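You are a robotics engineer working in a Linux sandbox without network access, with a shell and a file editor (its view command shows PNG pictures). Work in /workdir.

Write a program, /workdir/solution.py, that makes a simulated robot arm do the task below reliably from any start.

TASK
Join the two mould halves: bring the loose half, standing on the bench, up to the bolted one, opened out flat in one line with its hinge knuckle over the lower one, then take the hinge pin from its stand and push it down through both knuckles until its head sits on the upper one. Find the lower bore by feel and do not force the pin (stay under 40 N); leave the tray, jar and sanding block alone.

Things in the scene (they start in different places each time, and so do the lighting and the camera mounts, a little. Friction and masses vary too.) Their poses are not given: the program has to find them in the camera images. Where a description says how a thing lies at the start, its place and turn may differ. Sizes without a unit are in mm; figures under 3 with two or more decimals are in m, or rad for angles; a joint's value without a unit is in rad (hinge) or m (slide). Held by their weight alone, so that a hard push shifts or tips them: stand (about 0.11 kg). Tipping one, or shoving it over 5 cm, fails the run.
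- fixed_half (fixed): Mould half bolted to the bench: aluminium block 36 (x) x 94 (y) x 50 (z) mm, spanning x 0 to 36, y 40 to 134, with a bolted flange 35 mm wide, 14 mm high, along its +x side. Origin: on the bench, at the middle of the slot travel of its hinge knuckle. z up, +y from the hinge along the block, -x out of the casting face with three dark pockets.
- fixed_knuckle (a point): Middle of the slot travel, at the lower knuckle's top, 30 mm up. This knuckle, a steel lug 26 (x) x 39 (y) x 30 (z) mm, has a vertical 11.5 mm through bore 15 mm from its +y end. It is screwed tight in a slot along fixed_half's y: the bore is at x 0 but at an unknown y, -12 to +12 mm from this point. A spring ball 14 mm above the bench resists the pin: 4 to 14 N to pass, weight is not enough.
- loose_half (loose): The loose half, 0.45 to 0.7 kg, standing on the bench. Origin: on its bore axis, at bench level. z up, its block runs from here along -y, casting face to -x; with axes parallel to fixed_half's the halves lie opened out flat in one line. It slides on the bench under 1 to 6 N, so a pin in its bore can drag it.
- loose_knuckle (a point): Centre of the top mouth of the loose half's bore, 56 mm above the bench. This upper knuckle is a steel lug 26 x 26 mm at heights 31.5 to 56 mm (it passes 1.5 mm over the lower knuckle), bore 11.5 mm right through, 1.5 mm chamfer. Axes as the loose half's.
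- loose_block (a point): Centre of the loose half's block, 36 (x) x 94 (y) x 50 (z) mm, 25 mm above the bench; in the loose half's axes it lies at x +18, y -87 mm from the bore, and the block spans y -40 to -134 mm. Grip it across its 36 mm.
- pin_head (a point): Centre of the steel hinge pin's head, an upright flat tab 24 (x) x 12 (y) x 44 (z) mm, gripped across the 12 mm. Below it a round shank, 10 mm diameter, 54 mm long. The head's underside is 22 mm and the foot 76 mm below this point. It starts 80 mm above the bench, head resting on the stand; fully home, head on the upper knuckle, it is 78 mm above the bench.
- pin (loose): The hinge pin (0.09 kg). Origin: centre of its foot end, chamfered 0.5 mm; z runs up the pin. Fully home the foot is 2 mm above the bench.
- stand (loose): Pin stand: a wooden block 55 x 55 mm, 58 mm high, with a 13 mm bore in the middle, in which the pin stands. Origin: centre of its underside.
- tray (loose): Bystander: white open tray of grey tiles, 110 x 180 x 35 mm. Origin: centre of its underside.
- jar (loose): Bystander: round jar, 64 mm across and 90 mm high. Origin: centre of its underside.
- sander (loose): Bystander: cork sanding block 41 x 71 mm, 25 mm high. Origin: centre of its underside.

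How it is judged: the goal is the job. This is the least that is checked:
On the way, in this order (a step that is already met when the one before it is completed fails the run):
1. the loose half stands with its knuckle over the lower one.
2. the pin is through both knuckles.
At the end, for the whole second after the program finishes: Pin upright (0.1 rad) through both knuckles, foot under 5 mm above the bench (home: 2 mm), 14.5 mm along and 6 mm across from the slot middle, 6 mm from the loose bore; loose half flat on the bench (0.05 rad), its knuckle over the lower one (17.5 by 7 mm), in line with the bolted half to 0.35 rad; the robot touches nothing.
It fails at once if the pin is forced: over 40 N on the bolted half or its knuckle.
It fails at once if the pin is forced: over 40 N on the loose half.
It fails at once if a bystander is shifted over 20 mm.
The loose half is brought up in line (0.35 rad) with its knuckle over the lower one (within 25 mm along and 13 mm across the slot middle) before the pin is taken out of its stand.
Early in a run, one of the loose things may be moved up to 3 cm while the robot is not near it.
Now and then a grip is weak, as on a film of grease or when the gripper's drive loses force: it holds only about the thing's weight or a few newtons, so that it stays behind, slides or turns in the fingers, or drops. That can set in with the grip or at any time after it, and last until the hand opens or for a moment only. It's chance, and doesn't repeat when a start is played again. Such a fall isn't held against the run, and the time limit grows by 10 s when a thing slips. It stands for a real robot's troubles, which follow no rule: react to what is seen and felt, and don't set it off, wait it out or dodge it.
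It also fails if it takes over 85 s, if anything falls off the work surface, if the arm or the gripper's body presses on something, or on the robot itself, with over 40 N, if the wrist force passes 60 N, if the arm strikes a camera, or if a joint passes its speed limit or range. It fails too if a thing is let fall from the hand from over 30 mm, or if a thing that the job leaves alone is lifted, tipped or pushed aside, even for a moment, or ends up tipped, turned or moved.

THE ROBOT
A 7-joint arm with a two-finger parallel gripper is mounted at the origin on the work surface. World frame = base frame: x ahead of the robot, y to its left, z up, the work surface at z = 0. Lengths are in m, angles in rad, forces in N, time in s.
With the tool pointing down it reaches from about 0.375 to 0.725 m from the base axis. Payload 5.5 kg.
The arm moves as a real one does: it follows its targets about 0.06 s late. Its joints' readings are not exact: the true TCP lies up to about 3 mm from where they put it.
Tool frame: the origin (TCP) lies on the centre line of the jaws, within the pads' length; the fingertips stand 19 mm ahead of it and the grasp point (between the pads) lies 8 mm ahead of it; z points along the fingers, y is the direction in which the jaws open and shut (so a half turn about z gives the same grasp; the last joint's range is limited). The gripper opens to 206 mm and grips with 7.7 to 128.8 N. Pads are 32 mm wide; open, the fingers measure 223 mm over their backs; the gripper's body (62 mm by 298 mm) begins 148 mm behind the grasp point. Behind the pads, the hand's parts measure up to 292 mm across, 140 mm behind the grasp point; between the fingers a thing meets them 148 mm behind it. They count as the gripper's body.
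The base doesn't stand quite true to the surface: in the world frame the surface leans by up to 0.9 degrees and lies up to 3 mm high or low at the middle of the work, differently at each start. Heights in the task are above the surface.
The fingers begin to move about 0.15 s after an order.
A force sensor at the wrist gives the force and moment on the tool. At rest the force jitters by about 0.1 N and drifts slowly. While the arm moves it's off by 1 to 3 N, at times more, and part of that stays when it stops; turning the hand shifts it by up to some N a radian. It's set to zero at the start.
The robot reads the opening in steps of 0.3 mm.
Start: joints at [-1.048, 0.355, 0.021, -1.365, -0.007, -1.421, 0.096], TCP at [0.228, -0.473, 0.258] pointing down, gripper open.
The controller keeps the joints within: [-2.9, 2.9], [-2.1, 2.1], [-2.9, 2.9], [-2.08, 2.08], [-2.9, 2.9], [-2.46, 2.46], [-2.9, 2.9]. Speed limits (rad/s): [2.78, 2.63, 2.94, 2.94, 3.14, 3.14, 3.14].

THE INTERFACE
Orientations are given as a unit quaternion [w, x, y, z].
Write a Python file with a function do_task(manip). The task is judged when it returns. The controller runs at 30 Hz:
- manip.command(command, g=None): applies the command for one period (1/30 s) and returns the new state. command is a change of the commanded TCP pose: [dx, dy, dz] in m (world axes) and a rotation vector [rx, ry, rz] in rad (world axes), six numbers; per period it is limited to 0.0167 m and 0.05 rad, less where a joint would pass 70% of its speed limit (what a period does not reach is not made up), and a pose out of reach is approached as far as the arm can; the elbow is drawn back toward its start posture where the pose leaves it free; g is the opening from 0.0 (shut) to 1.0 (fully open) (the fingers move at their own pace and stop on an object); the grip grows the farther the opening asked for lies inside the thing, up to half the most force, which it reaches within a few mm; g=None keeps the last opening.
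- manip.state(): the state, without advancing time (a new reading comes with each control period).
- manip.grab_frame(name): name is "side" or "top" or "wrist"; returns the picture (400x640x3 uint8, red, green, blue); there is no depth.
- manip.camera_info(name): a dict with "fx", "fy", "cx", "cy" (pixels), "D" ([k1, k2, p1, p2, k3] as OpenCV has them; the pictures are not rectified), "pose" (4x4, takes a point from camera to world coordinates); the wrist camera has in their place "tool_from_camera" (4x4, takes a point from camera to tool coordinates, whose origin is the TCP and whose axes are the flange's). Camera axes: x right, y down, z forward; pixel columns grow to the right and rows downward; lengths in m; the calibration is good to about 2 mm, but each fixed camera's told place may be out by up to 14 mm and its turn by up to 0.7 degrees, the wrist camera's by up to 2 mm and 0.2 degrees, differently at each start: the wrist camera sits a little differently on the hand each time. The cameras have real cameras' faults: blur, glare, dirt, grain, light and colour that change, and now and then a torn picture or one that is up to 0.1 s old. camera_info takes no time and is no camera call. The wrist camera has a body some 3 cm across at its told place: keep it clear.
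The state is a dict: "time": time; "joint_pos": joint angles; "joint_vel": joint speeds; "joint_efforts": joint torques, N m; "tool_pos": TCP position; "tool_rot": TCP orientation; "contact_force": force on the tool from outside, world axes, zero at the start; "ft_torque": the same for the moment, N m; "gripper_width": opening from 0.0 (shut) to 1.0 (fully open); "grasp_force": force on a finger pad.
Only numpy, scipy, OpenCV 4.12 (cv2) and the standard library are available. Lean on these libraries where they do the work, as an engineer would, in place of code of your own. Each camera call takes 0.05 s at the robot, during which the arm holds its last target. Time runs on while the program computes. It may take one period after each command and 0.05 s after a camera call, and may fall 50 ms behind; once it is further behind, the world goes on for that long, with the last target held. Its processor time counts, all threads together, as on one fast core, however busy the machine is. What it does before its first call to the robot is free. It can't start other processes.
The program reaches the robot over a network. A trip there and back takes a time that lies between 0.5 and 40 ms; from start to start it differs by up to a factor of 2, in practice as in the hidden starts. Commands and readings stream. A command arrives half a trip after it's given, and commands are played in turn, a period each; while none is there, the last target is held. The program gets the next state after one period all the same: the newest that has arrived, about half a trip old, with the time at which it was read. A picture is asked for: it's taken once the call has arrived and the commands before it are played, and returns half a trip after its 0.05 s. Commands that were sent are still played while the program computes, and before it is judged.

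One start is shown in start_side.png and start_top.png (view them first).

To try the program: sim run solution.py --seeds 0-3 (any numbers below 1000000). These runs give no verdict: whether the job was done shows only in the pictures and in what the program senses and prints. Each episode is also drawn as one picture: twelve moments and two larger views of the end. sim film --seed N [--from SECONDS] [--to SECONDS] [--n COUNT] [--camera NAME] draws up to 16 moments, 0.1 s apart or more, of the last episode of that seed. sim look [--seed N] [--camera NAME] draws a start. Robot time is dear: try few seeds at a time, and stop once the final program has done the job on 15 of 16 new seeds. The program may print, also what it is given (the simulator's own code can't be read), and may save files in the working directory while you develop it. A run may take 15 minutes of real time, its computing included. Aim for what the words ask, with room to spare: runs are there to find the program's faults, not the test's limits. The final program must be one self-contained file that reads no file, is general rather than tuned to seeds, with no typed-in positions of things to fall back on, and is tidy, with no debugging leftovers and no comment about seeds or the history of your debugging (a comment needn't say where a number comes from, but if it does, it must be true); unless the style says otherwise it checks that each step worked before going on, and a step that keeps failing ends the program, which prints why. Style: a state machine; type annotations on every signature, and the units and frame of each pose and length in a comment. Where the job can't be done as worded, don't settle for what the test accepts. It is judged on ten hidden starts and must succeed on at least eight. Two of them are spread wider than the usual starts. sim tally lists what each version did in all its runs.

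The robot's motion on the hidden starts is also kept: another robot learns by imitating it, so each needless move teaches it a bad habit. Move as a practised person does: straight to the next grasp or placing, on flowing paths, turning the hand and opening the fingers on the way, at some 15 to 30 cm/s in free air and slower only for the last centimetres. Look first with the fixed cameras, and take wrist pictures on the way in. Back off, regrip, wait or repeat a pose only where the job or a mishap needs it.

View /workdir/start_side.png

View /workdir/start_top.png

```bash
cd /workdir; ls -la; sim --help; sim run --help; sim look --help; sim film --help; nproc; python3 -V
```

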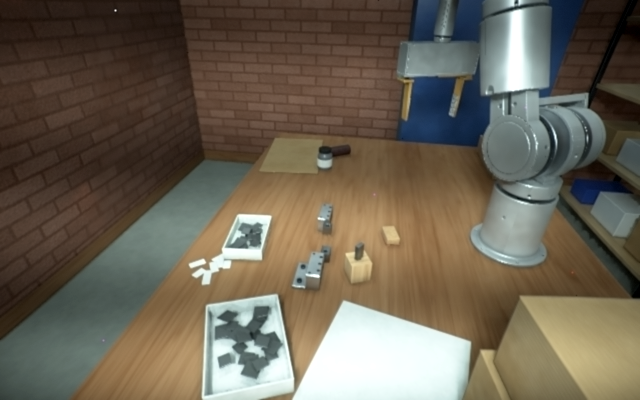

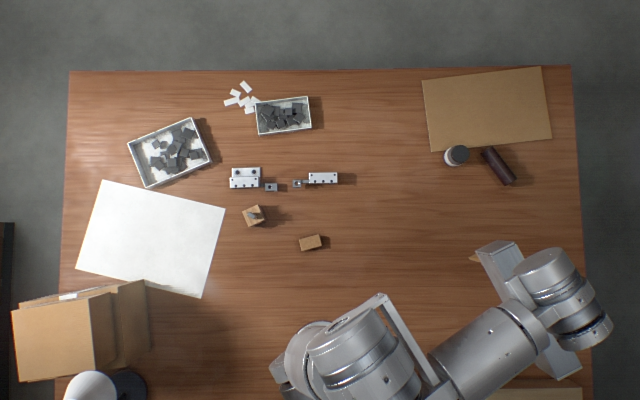

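```text
total 608
drwxr-xr-x  3 agent agent   4096 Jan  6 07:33 .
drwxr-xr-x 23 root  root    4096 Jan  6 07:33 ..
drwxr-xr-x  2 agent agent   4096 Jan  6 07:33 pics
-rw-r--r--  1 agent agent 294181 Jan  1  1970 start_side.png
-rw-r--r--  1 agent agent 314975 Jan  1  1970 start_top.png
usage: sim [-h] {run,look,film,tally} ...

positional arguments:
  {run,look,film,tally}

options:
  -h, --help            show this help message and exit
usage: sim run [-h] [--seeds SEEDS] [--film] program

positional arguments:
  program

options:
  -h, --help     show this help message and exit
  --seeds SEEDS
  --film
usage: sim look [-h] [--seed SEED] [--camera CAMERA]

options:
  -h, --help       show this help message and exit
  --seed SEED
  --camera CAMERA
usage: sim film [-h] [--seed SEED] [--from START] [--to STOP] [--n N]
                [--camera CAMERA]

options:
  -h, --help       show this help message and exit
  --seed SEED
  --from START
  --to STOP
  --n N
  --camera CAMERA
4
Python 3.13.15
```

```bash
cd /workdir; for s in 0 1 2 3; do sim look --seed $s --camera top; done; sim look --seed 0 --camera wrist; sim look --seed 0; ls pics; sim tally; python3 -c "import cv2,scipy,numpy;print(cv2.__version__,scipy.__version__,numpy.__version__)"; pip list 2>/dev/null
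```

```text
picture: /workdir/pics/look_1.png
picture: /workdir/pics/look_2.png
picture: /workdir/pics/look_3.png
picture: /workdir/pics/look_4.png
picture: /workdir/pics/look_5.png
picture: /workdir/pics/look_6.png
look_1.png
look_2.png
look_3.png
look_4.png
look_5.png
look_6.png
no runs yet
4.12.0 1.16.1 2.3.5
```

View /workdir/pics/look_1.png

View /workdir/pics/look_2.png

View /workdir/pics/look_3.png

View /workdir/pics/look_4.png

View /workdir/pics/look_5.png

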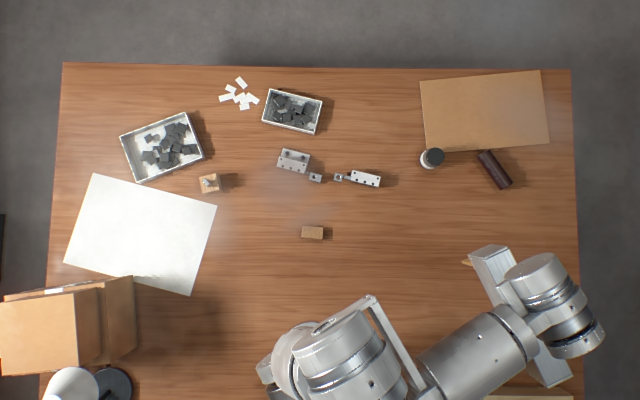

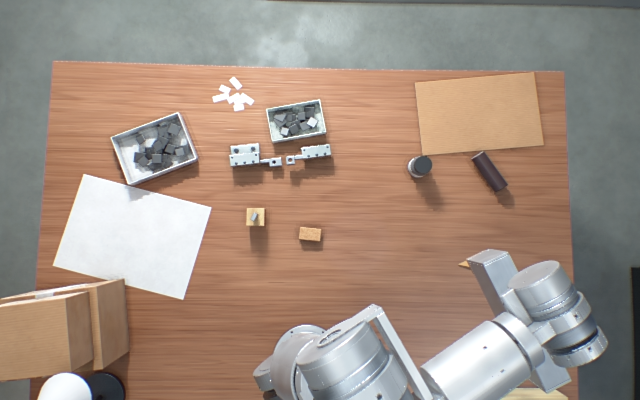

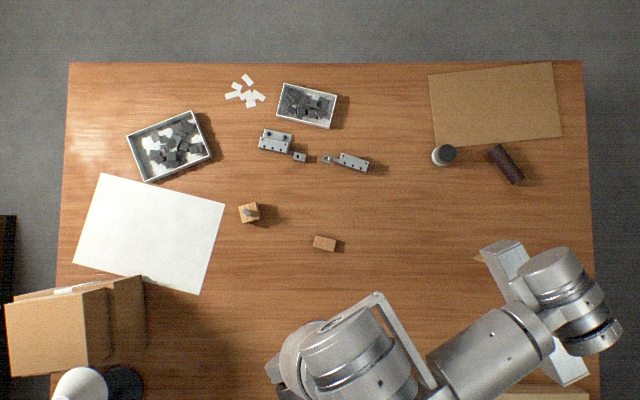

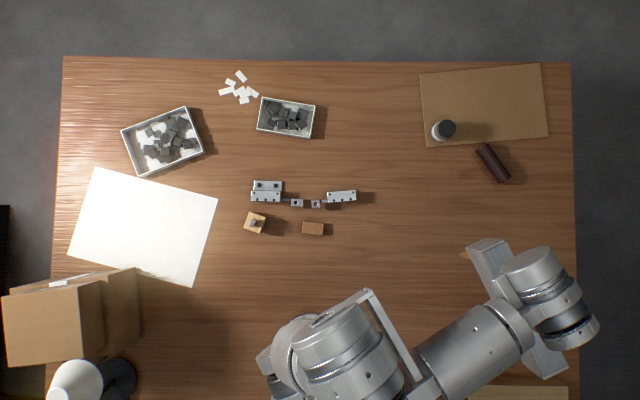

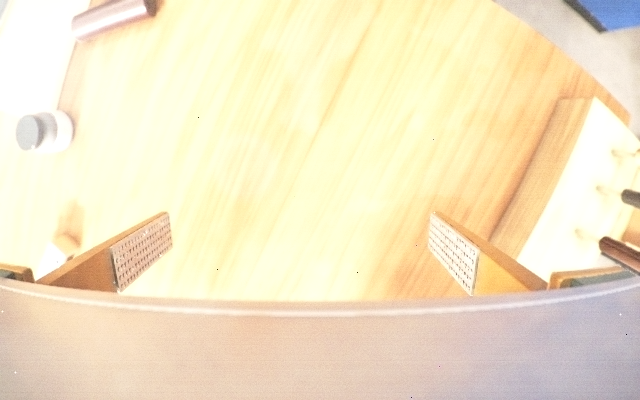

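```bash
mkdir -p /workdir/dev/data; cd /workdir; cat > dev/probe0.py <<'E'
import numpy as np, cv2, pickle, time, os
def do_task(manip):
    np.set_printoptions(precision=4,suppress=True)
    print(manip.state())
    d={}
    for n in ("top","side","wrist"):
        print(n,manip.camera_info(n))
        d[n]=(manip.camera_info(n),[manip.grab_frame(n) for _ in range(3)])
        print(manip.state()['time'])
    d['state']=manip.state()
    print(os.getcwd(), os.listdir('.'))
    pickle.dump(d,open('/workdir/dev/data/p0_%d.pkl'%time.time(),'wb'))
E
sim run dev/probe0.py --seeds 0; ls dev/data
```

```text
seed 0: ran (2.01 s)
  peaks (forces smoothed over 0.04 s; joint_speed as a share of its limit): {'wrist_N': 0.04, 'joint_speed': 0.0}
  printed:
    {'time': 0.0, 'joint_pos': array([-1.0475,  0.3552,  0.0213, -1.3659, -0.0073, -1.4215,  0.0955]), 'joint_vel': array([-0.0015, -0.0006, -0.0013, -0.0001,  0.0008,  0.0027,  0.0001]), 'joint_efforts': array([ -0.3716, -63.3633,  -3.6102,  28.9458,  -2.1535,   0.0756,
             0.0051]), 'tool_pos': array([ 0.2277, -0.4726,  0.2571]), 'tool_rot': array([-0.0003,  0.8467, -0.532 , -0.0004]), 'contact_force': array([0., 0., 0.]), 'ft_torque': array([-0.002 , -0.0013, -0.003 ]), 'grasp_force': 0.0, 'gripper_width': 0.9999513618677043}
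    top {'fx': 479.2, 'fy': 479.2, 'cx': 321.4, 'cy': 170.7, 'D': array([ 0.16, -0.22,  0.  ,  0.  ,  0.  ]), 'pose': array([[ 0.0054, -0.9942,  0.1075,  0.4221],
           [-0.9999, -0.0044,  0.0092, -0.0376],
           [-0.0087, -0.1075, -0.9942,  1.6059],
           [ 0.    ,  0.    ,  0.    ,  1.    ]])}
    0.225
    side {'fx': 355.35555555555555, 'fy': 355.35555555555555, 'cx': 319.5, 'cy': 199.5, 'D': array([-0.05,  0.06,  0.  ,  0.  ,  0.  ]), 'pose': array([[-0.9891, -0.078 ,  0.1249,  0.4431],
           [-0.1472,  0.5223, -0.84  ,  0.95  ],
           [ 0.0003, -0.8492, -0.528 ,  0.6795],
           [ 0.    ,  0.    ,  0.    ,  1.    ]])}
    0.4667
    wrist {'fx': 342.52, 'fy': 339.82, 'cx': 319.5, 'cy': 199.5, 'D': array([-0.1879,  0.02  ,  0.    ,  0.    ,  0.    ]), 'tool_from_camera': array([[-0.001 , -0.9772, -0.2121,  0.0793],
           [ 1.    , -0.0011,  0.0003,  0.0169],
           [-0.0005, -0.2121,  0.9772, -0.2382],
           [ 0.    ,  0.    ,  0.    ,  1.    ]])}
    0.7
    /workdir ['start_side.png', 'dev', 'pics', 'start_top.png']
1 run
p0_1799220873.pkl
```

```bash
cd /workdir; mkdir -p dev/looks; time (for s in $(seq 0 39); do p=$(sim look --seed $s --camera top | awk '{print $2}'); mv $p dev/looks/top_$s.png; done); python3 - <<'E'
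import cv2,numpy as np
ims=[cv2.resize(cv2.imread(f'/workdir/dev/looks/top_{s}.png')[90:270,180:420],None,fx=2,fy=2,interpolation=cv2.INTER_CUBIC) for s in range(40)]
for k in range(2):
    cv2.imwrite(f'/workdir/dev/m{k}.png',np.vstack([np.hstack(ims[k*20+r*4:k*20+r*4+4]) for r in range(5)]))
E
```

View /workdir/dev/m0.png

View /workdir/dev/m1.png

```text

real	1m40.614s
user	0m1.436s
sys	0m0.350s
```

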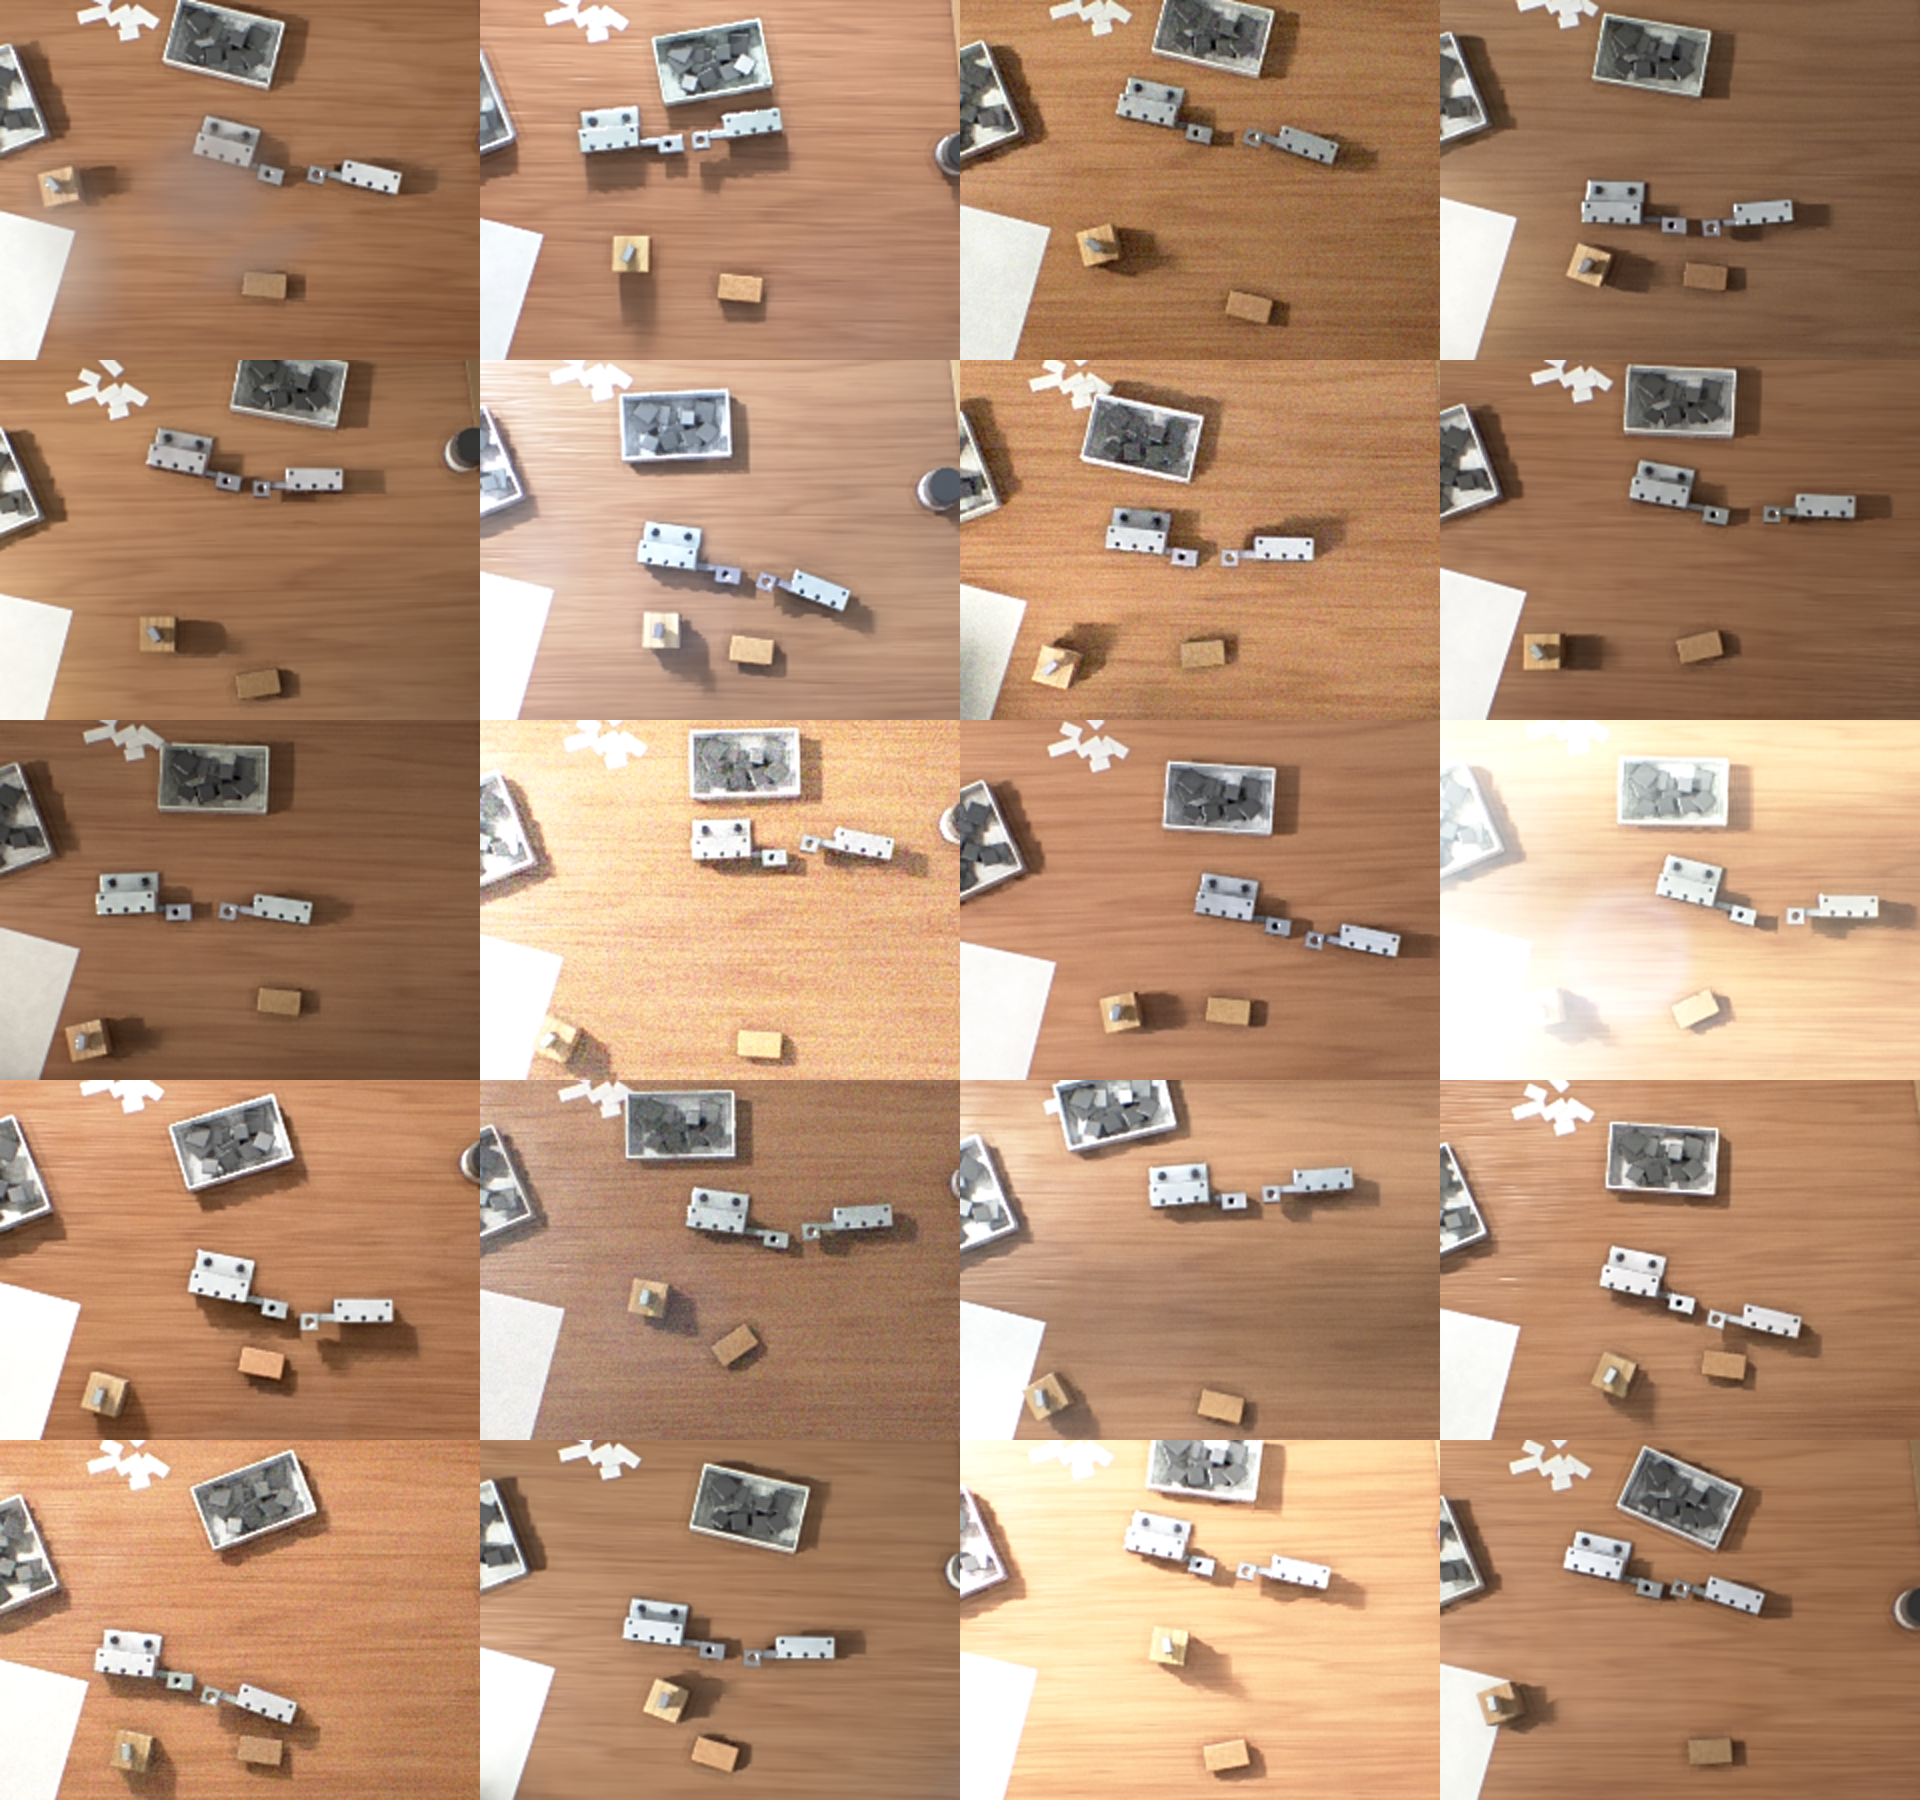

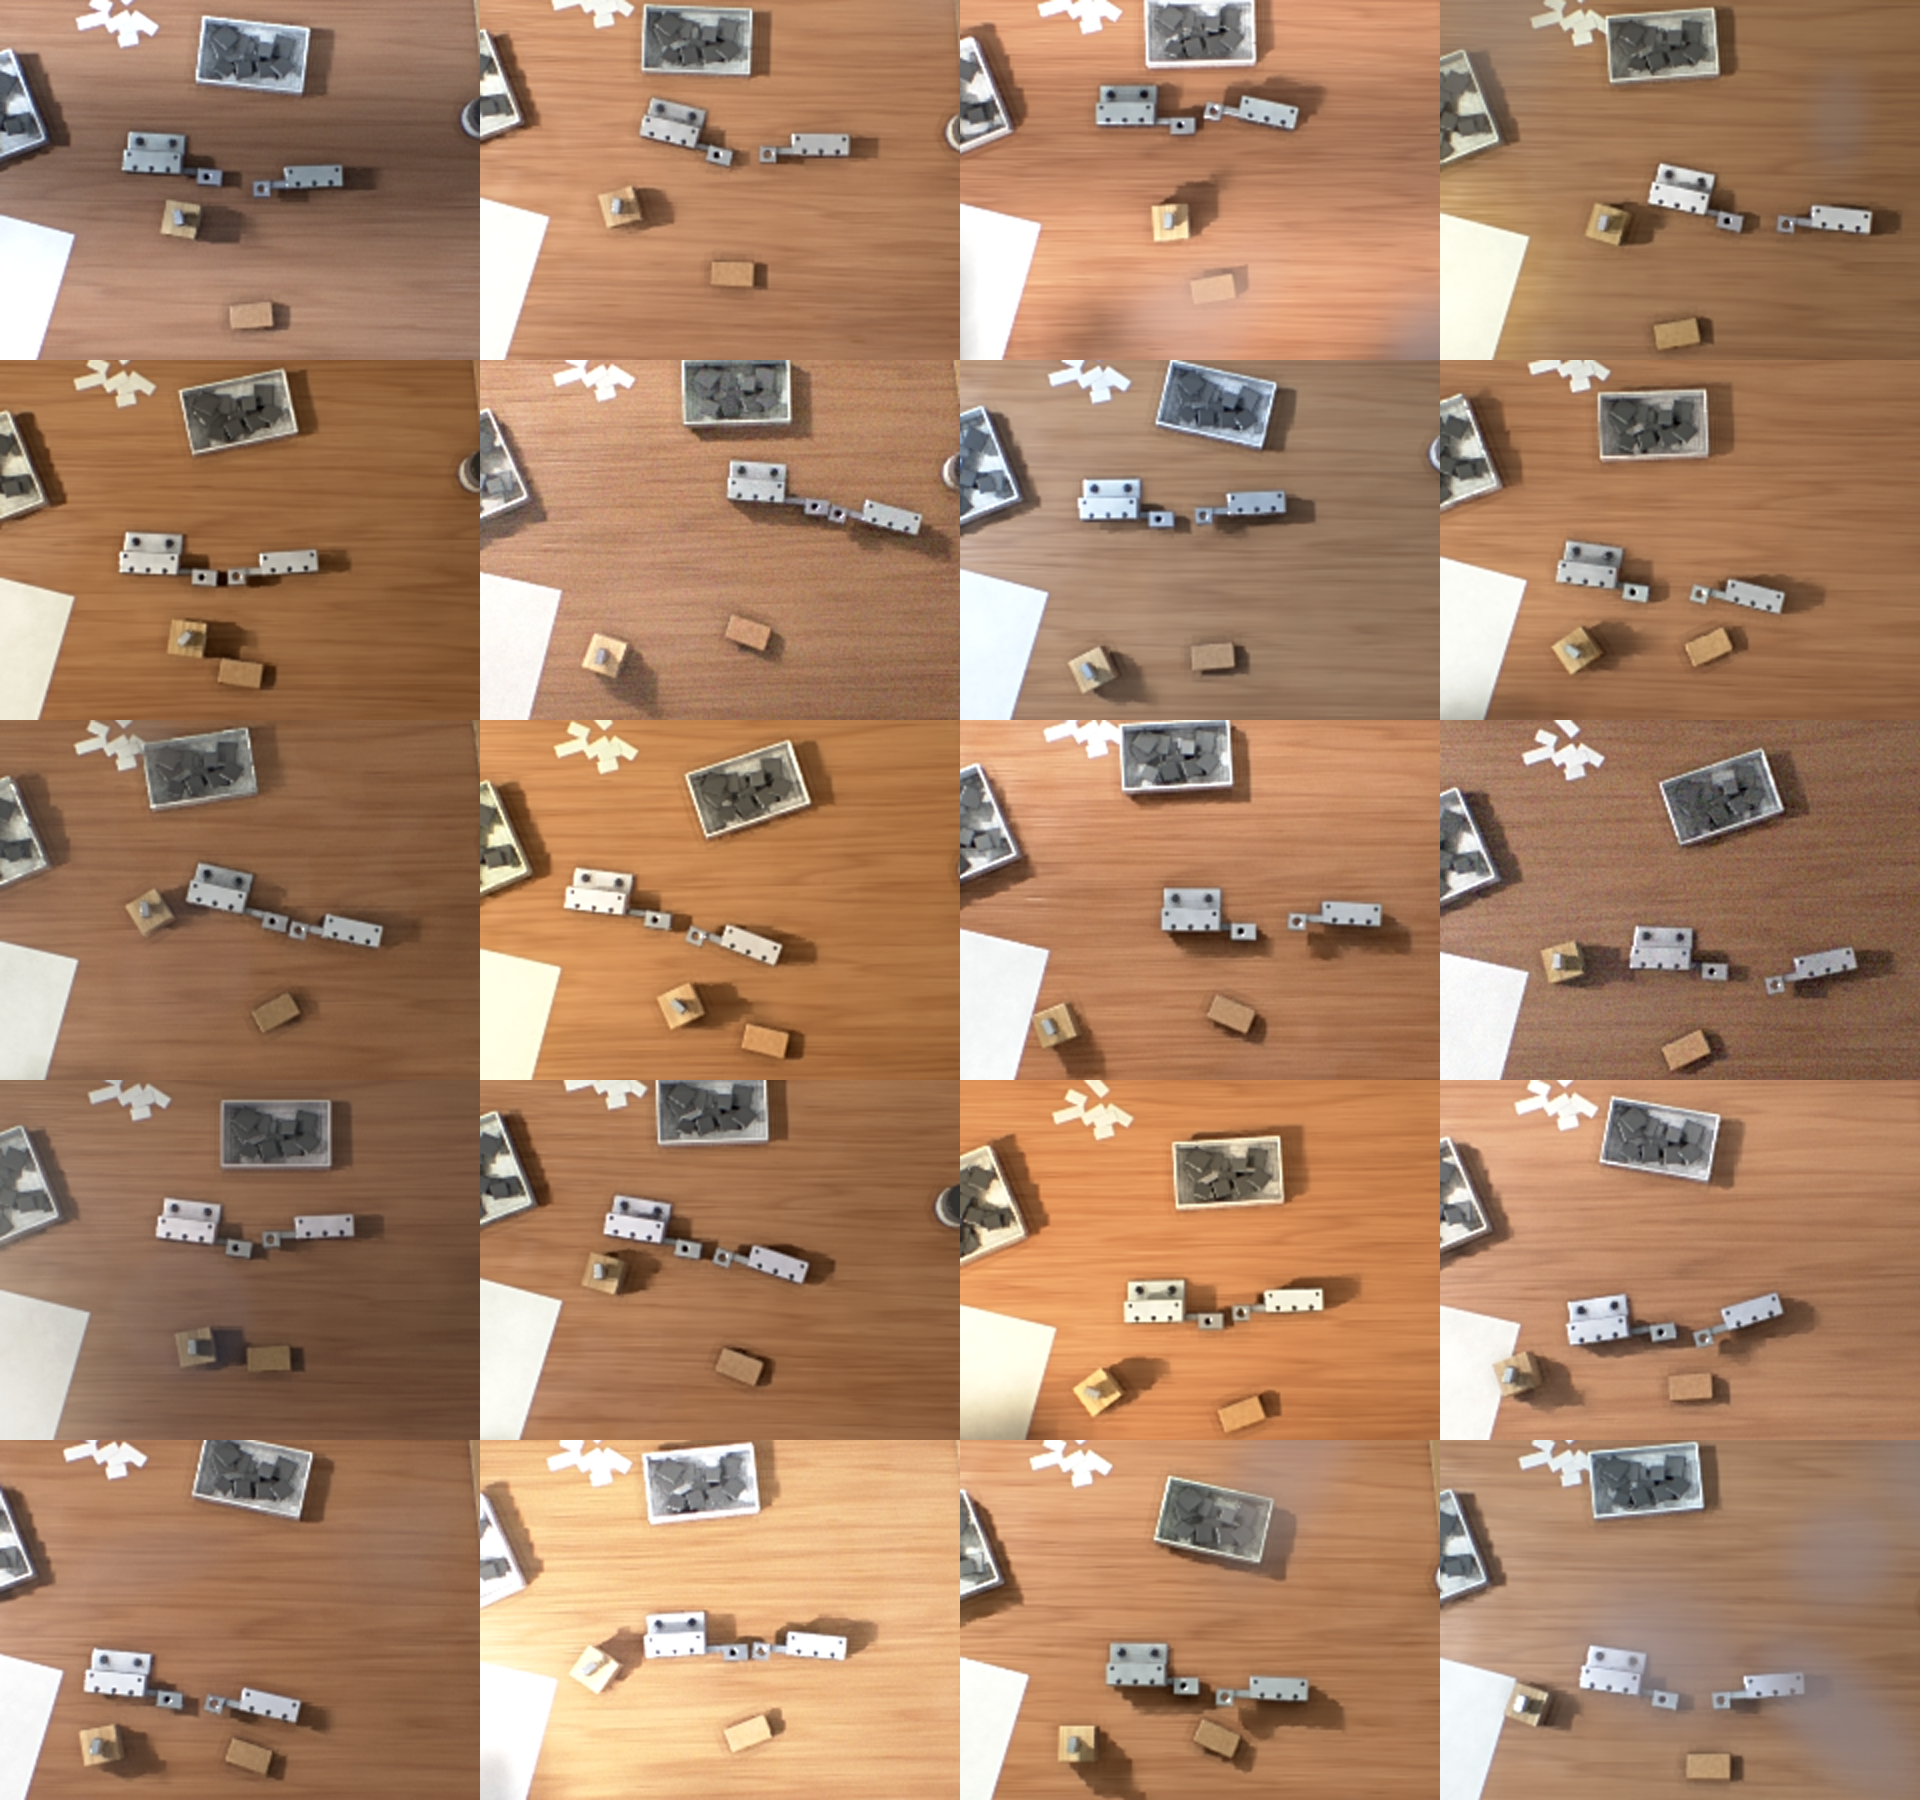

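```bash
cd /workdir; cat > dev/probe1.py <<'E'
import numpy as np, cv2, pickle, time, os
from scipy.spatial.transform import Rotation as R
def rot(s): q=s['tool_rot']; return R.from_quat([q[1],q[2],q[3],q[0]])
def down(yaw): return R.from_euler('z',yaw)*R.from_euler('x',np.pi)
def bp(info,uv,z):
    K=np.array([[info['fx'],0,info['cx']],[0,info['fy'],info['cy']],[0,0,1]])
    n=cv2.undistortPoints(np.array([[uv]],float),K,np.array(info['D']))[0,0]
    T=np.array(info['pose']); d=T[:3,:3]@[n[0],n[1],1]
    return T[:3,3]+d*(z-T[2,3])/d[2]
def do_task(m):
    np.set_printoptions(precision=4,suppress=True)
    s=m.state(); P=[np.array(s['tool_pos']),rot(s),-1.122]
    log=[];fr=[]
    infos={n:m.camera_info(n) for n in ('top','side','wrist')}
    def snap(n='wrist'):
        t0=m.state()['time'];im=m.grab_frame(n); fr.append((n,im,m.state(),t0))
    def go(p,yaw,T,g=None,shots=()):
        p0,y0=P[0].copy(),P[2]; N=int(T*30)
        for i in range(1,N+1):
            u=i/N; u=u**3*(10-15*u+6*u*u)
            pp=p0+(np.array(p)-p0)*u; r=down(y0+(yaw-y0)*u)
            s=m.command(np.r_[pp-P[0],(r*P[1].inv()).as_rotvec()],g); P[0]=pp;P[1]=r
            log.append((pp,y0+(yaw-y0)*u,s))
            if i in shots: snap()
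        P[2]=yaw
    def wait(n,g=None):
        for i in range(n): log.append((P[0],P[2],m.command(np.zeros(6),g)))
    snap('top');snap('side')
    L=bp(infos['top'],(366,179),.05);F=bp(infos['top'],(315,177),.03);S=bp(infos['top'],(209,183),.06)
    print(L,F,S)
    go([L[0],L[1],.16],1.4,2.6,0.35,shots=(50,60,70));wait(8);snap();snap();snap('side');snap('top')
    go([L[0],L[1],.085],1.4,.8);wait(8);snap()
    go([F[0],F[1],.085],1.4,.8,0.06);wait(12);snap();snap('side')
    go([F[0],F[1]+.06,.085],1.4,.8,0.0);wait(8);snap()
    go([F[0]-.07,F[1],.085],0,1.6,0.2);wait(8);snap()
    go([F[0]-.07,F[1],.18],0,.6);
    go([S[0],S[1],.18],0,1.6);wait(8);snap()
    go([S[0],S[1],.13],0,.6);wait(8);snap();snap('side')
    pickle.dump((infos,fr,log),open('/workdir/dev/data/p1.pkl','wb'))
E
sim run dev/probe1.py --seeds 0; python3 - <<'E'
import pickle,cv2,numpy as np
infos,fr,log=pickle.load(open('/workdir/dev/data/p1.pkl','rb'))
for f in fr: print(f[0],f[3],f[2]['time'],f[2]['tool_pos'].round(4),f[2]['joint_pos'].round(2))
w=[f[1][...,::-1] for f in fr if f[0]=='wrist']; print(len(w))
w+= [f[1][...,::-1] for f in fr if f[0]=='side'][-1:]
cv2.imwrite('/workdir/dev/m0.png',np.vstack([np.hstack(w[r*3:r*3+3]) for r in range(4)]))
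E
```

View /workdir/dev/m0.png

```text
seed 0: ran (14.04 s)
  peaks (forces smoothed over 0.04 s; joint_speed as a share of its limit): {'wrist_N': 5.33, 'joint_speed': 0.38}
  printed:
    [ 0.5638 -0.1683  0.05  ] [ 0.5714 -0.0019  0.03  ] [0.5478 0.3381 0.06  ]
seed 0 drawn, picture: /workdir/pics/film_2_0.png
1 run
top 0.0 0.0667 [ 0.2277 -0.4727  0.2571] [-1.05  0.36  0.02 -1.37 -0.01 -1.42  0.1 ]
side 0.0667 0.15 [ 0.2277 -0.4726  0.2571] [-1.05  0.36  0.02 -1.37 -0.01 -1.42  0.1 ]
wrist 1.8167 1.8917 [ 0.4746 -0.2434  0.1861] [-0.64  0.34  0.35 -1.58 -0.12 -1.24 -0.86]
wrist 2.225 2.3083 [ 0.5337 -0.1926  0.1699] [-0.55  0.41  0.42 -1.52 -0.17 -1.24 -1.12]
wrist 2.6417 2.7167 [ 0.5626 -0.17    0.1625] [-0.5   0.46  0.43 -1.48 -0.19 -1.24 -1.26]
wrist 3.25 3.3333 [ 0.5639 -0.1691  0.1605] [-0.45  0.48  0.36 -1.45 -0.17 -1.25 -1.3 ]
wrist 3.3333 3.4083 [ 0.564  -0.1692  0.1606] [-0.45  0.48  0.36 -1.45 -0.17 -1.25 -1.3 ]
side 3.4083 3.4917 [ 0.564  -0.1692  0.1606] [-0.45  0.48  0.36 -1.45 -0.17 -1.25 -1.3 ]
top 3.4917 3.5667 [ 0.564  -0.1692  0.1606] [-0.45  0.48  0.36 -1.45 -0.17 -1.25 -1.3 ]
wrist 4.6333 4.7167 [ 0.5636 -0.1689  0.0862] [-0.36  0.56  0.23 -1.52 -0.14 -1.07 -1.33]
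wrist 5.9167 5.9917 [ 0.5729 -0.0051  0.0869] [-0.04  0.54  0.16 -1.56 -0.1  -1.05 -1.08]
side 5.9917 6.075 [ 0.5729 -0.0043  0.0866] [-0.03  0.54  0.16 -1.56 -0.1  -1.05 -1.08]
wrist 7.1417 7.2167 [0.5716 0.0563 0.0854] [ 0.1   0.56  0.12 -1.54 -0.07 -1.05 -0.99]
wrist 9.0833 9.1667 [ 0.5015 -0.001   0.0854] [ 0.24  0.51 -0.21 -1.67  0.13 -0.98  0.11]
wrist 11.6333 11.7083 [0.5469 0.3387 0.1791] [ 0.59  0.65  0.07 -1.11 -0.04 -1.39  0.79]
wrist 12.575 12.6583 [0.5468 0.3373 0.1298] [ 0.59  0.67  0.07 -1.2  -0.05 -1.27  0.79]
side 12.6583 12.7333 [0.5472 0.3375 0.13  ] [ 0.59  0.67  0.07 -1.2  -0.05 -1.27  0.79]
11
```

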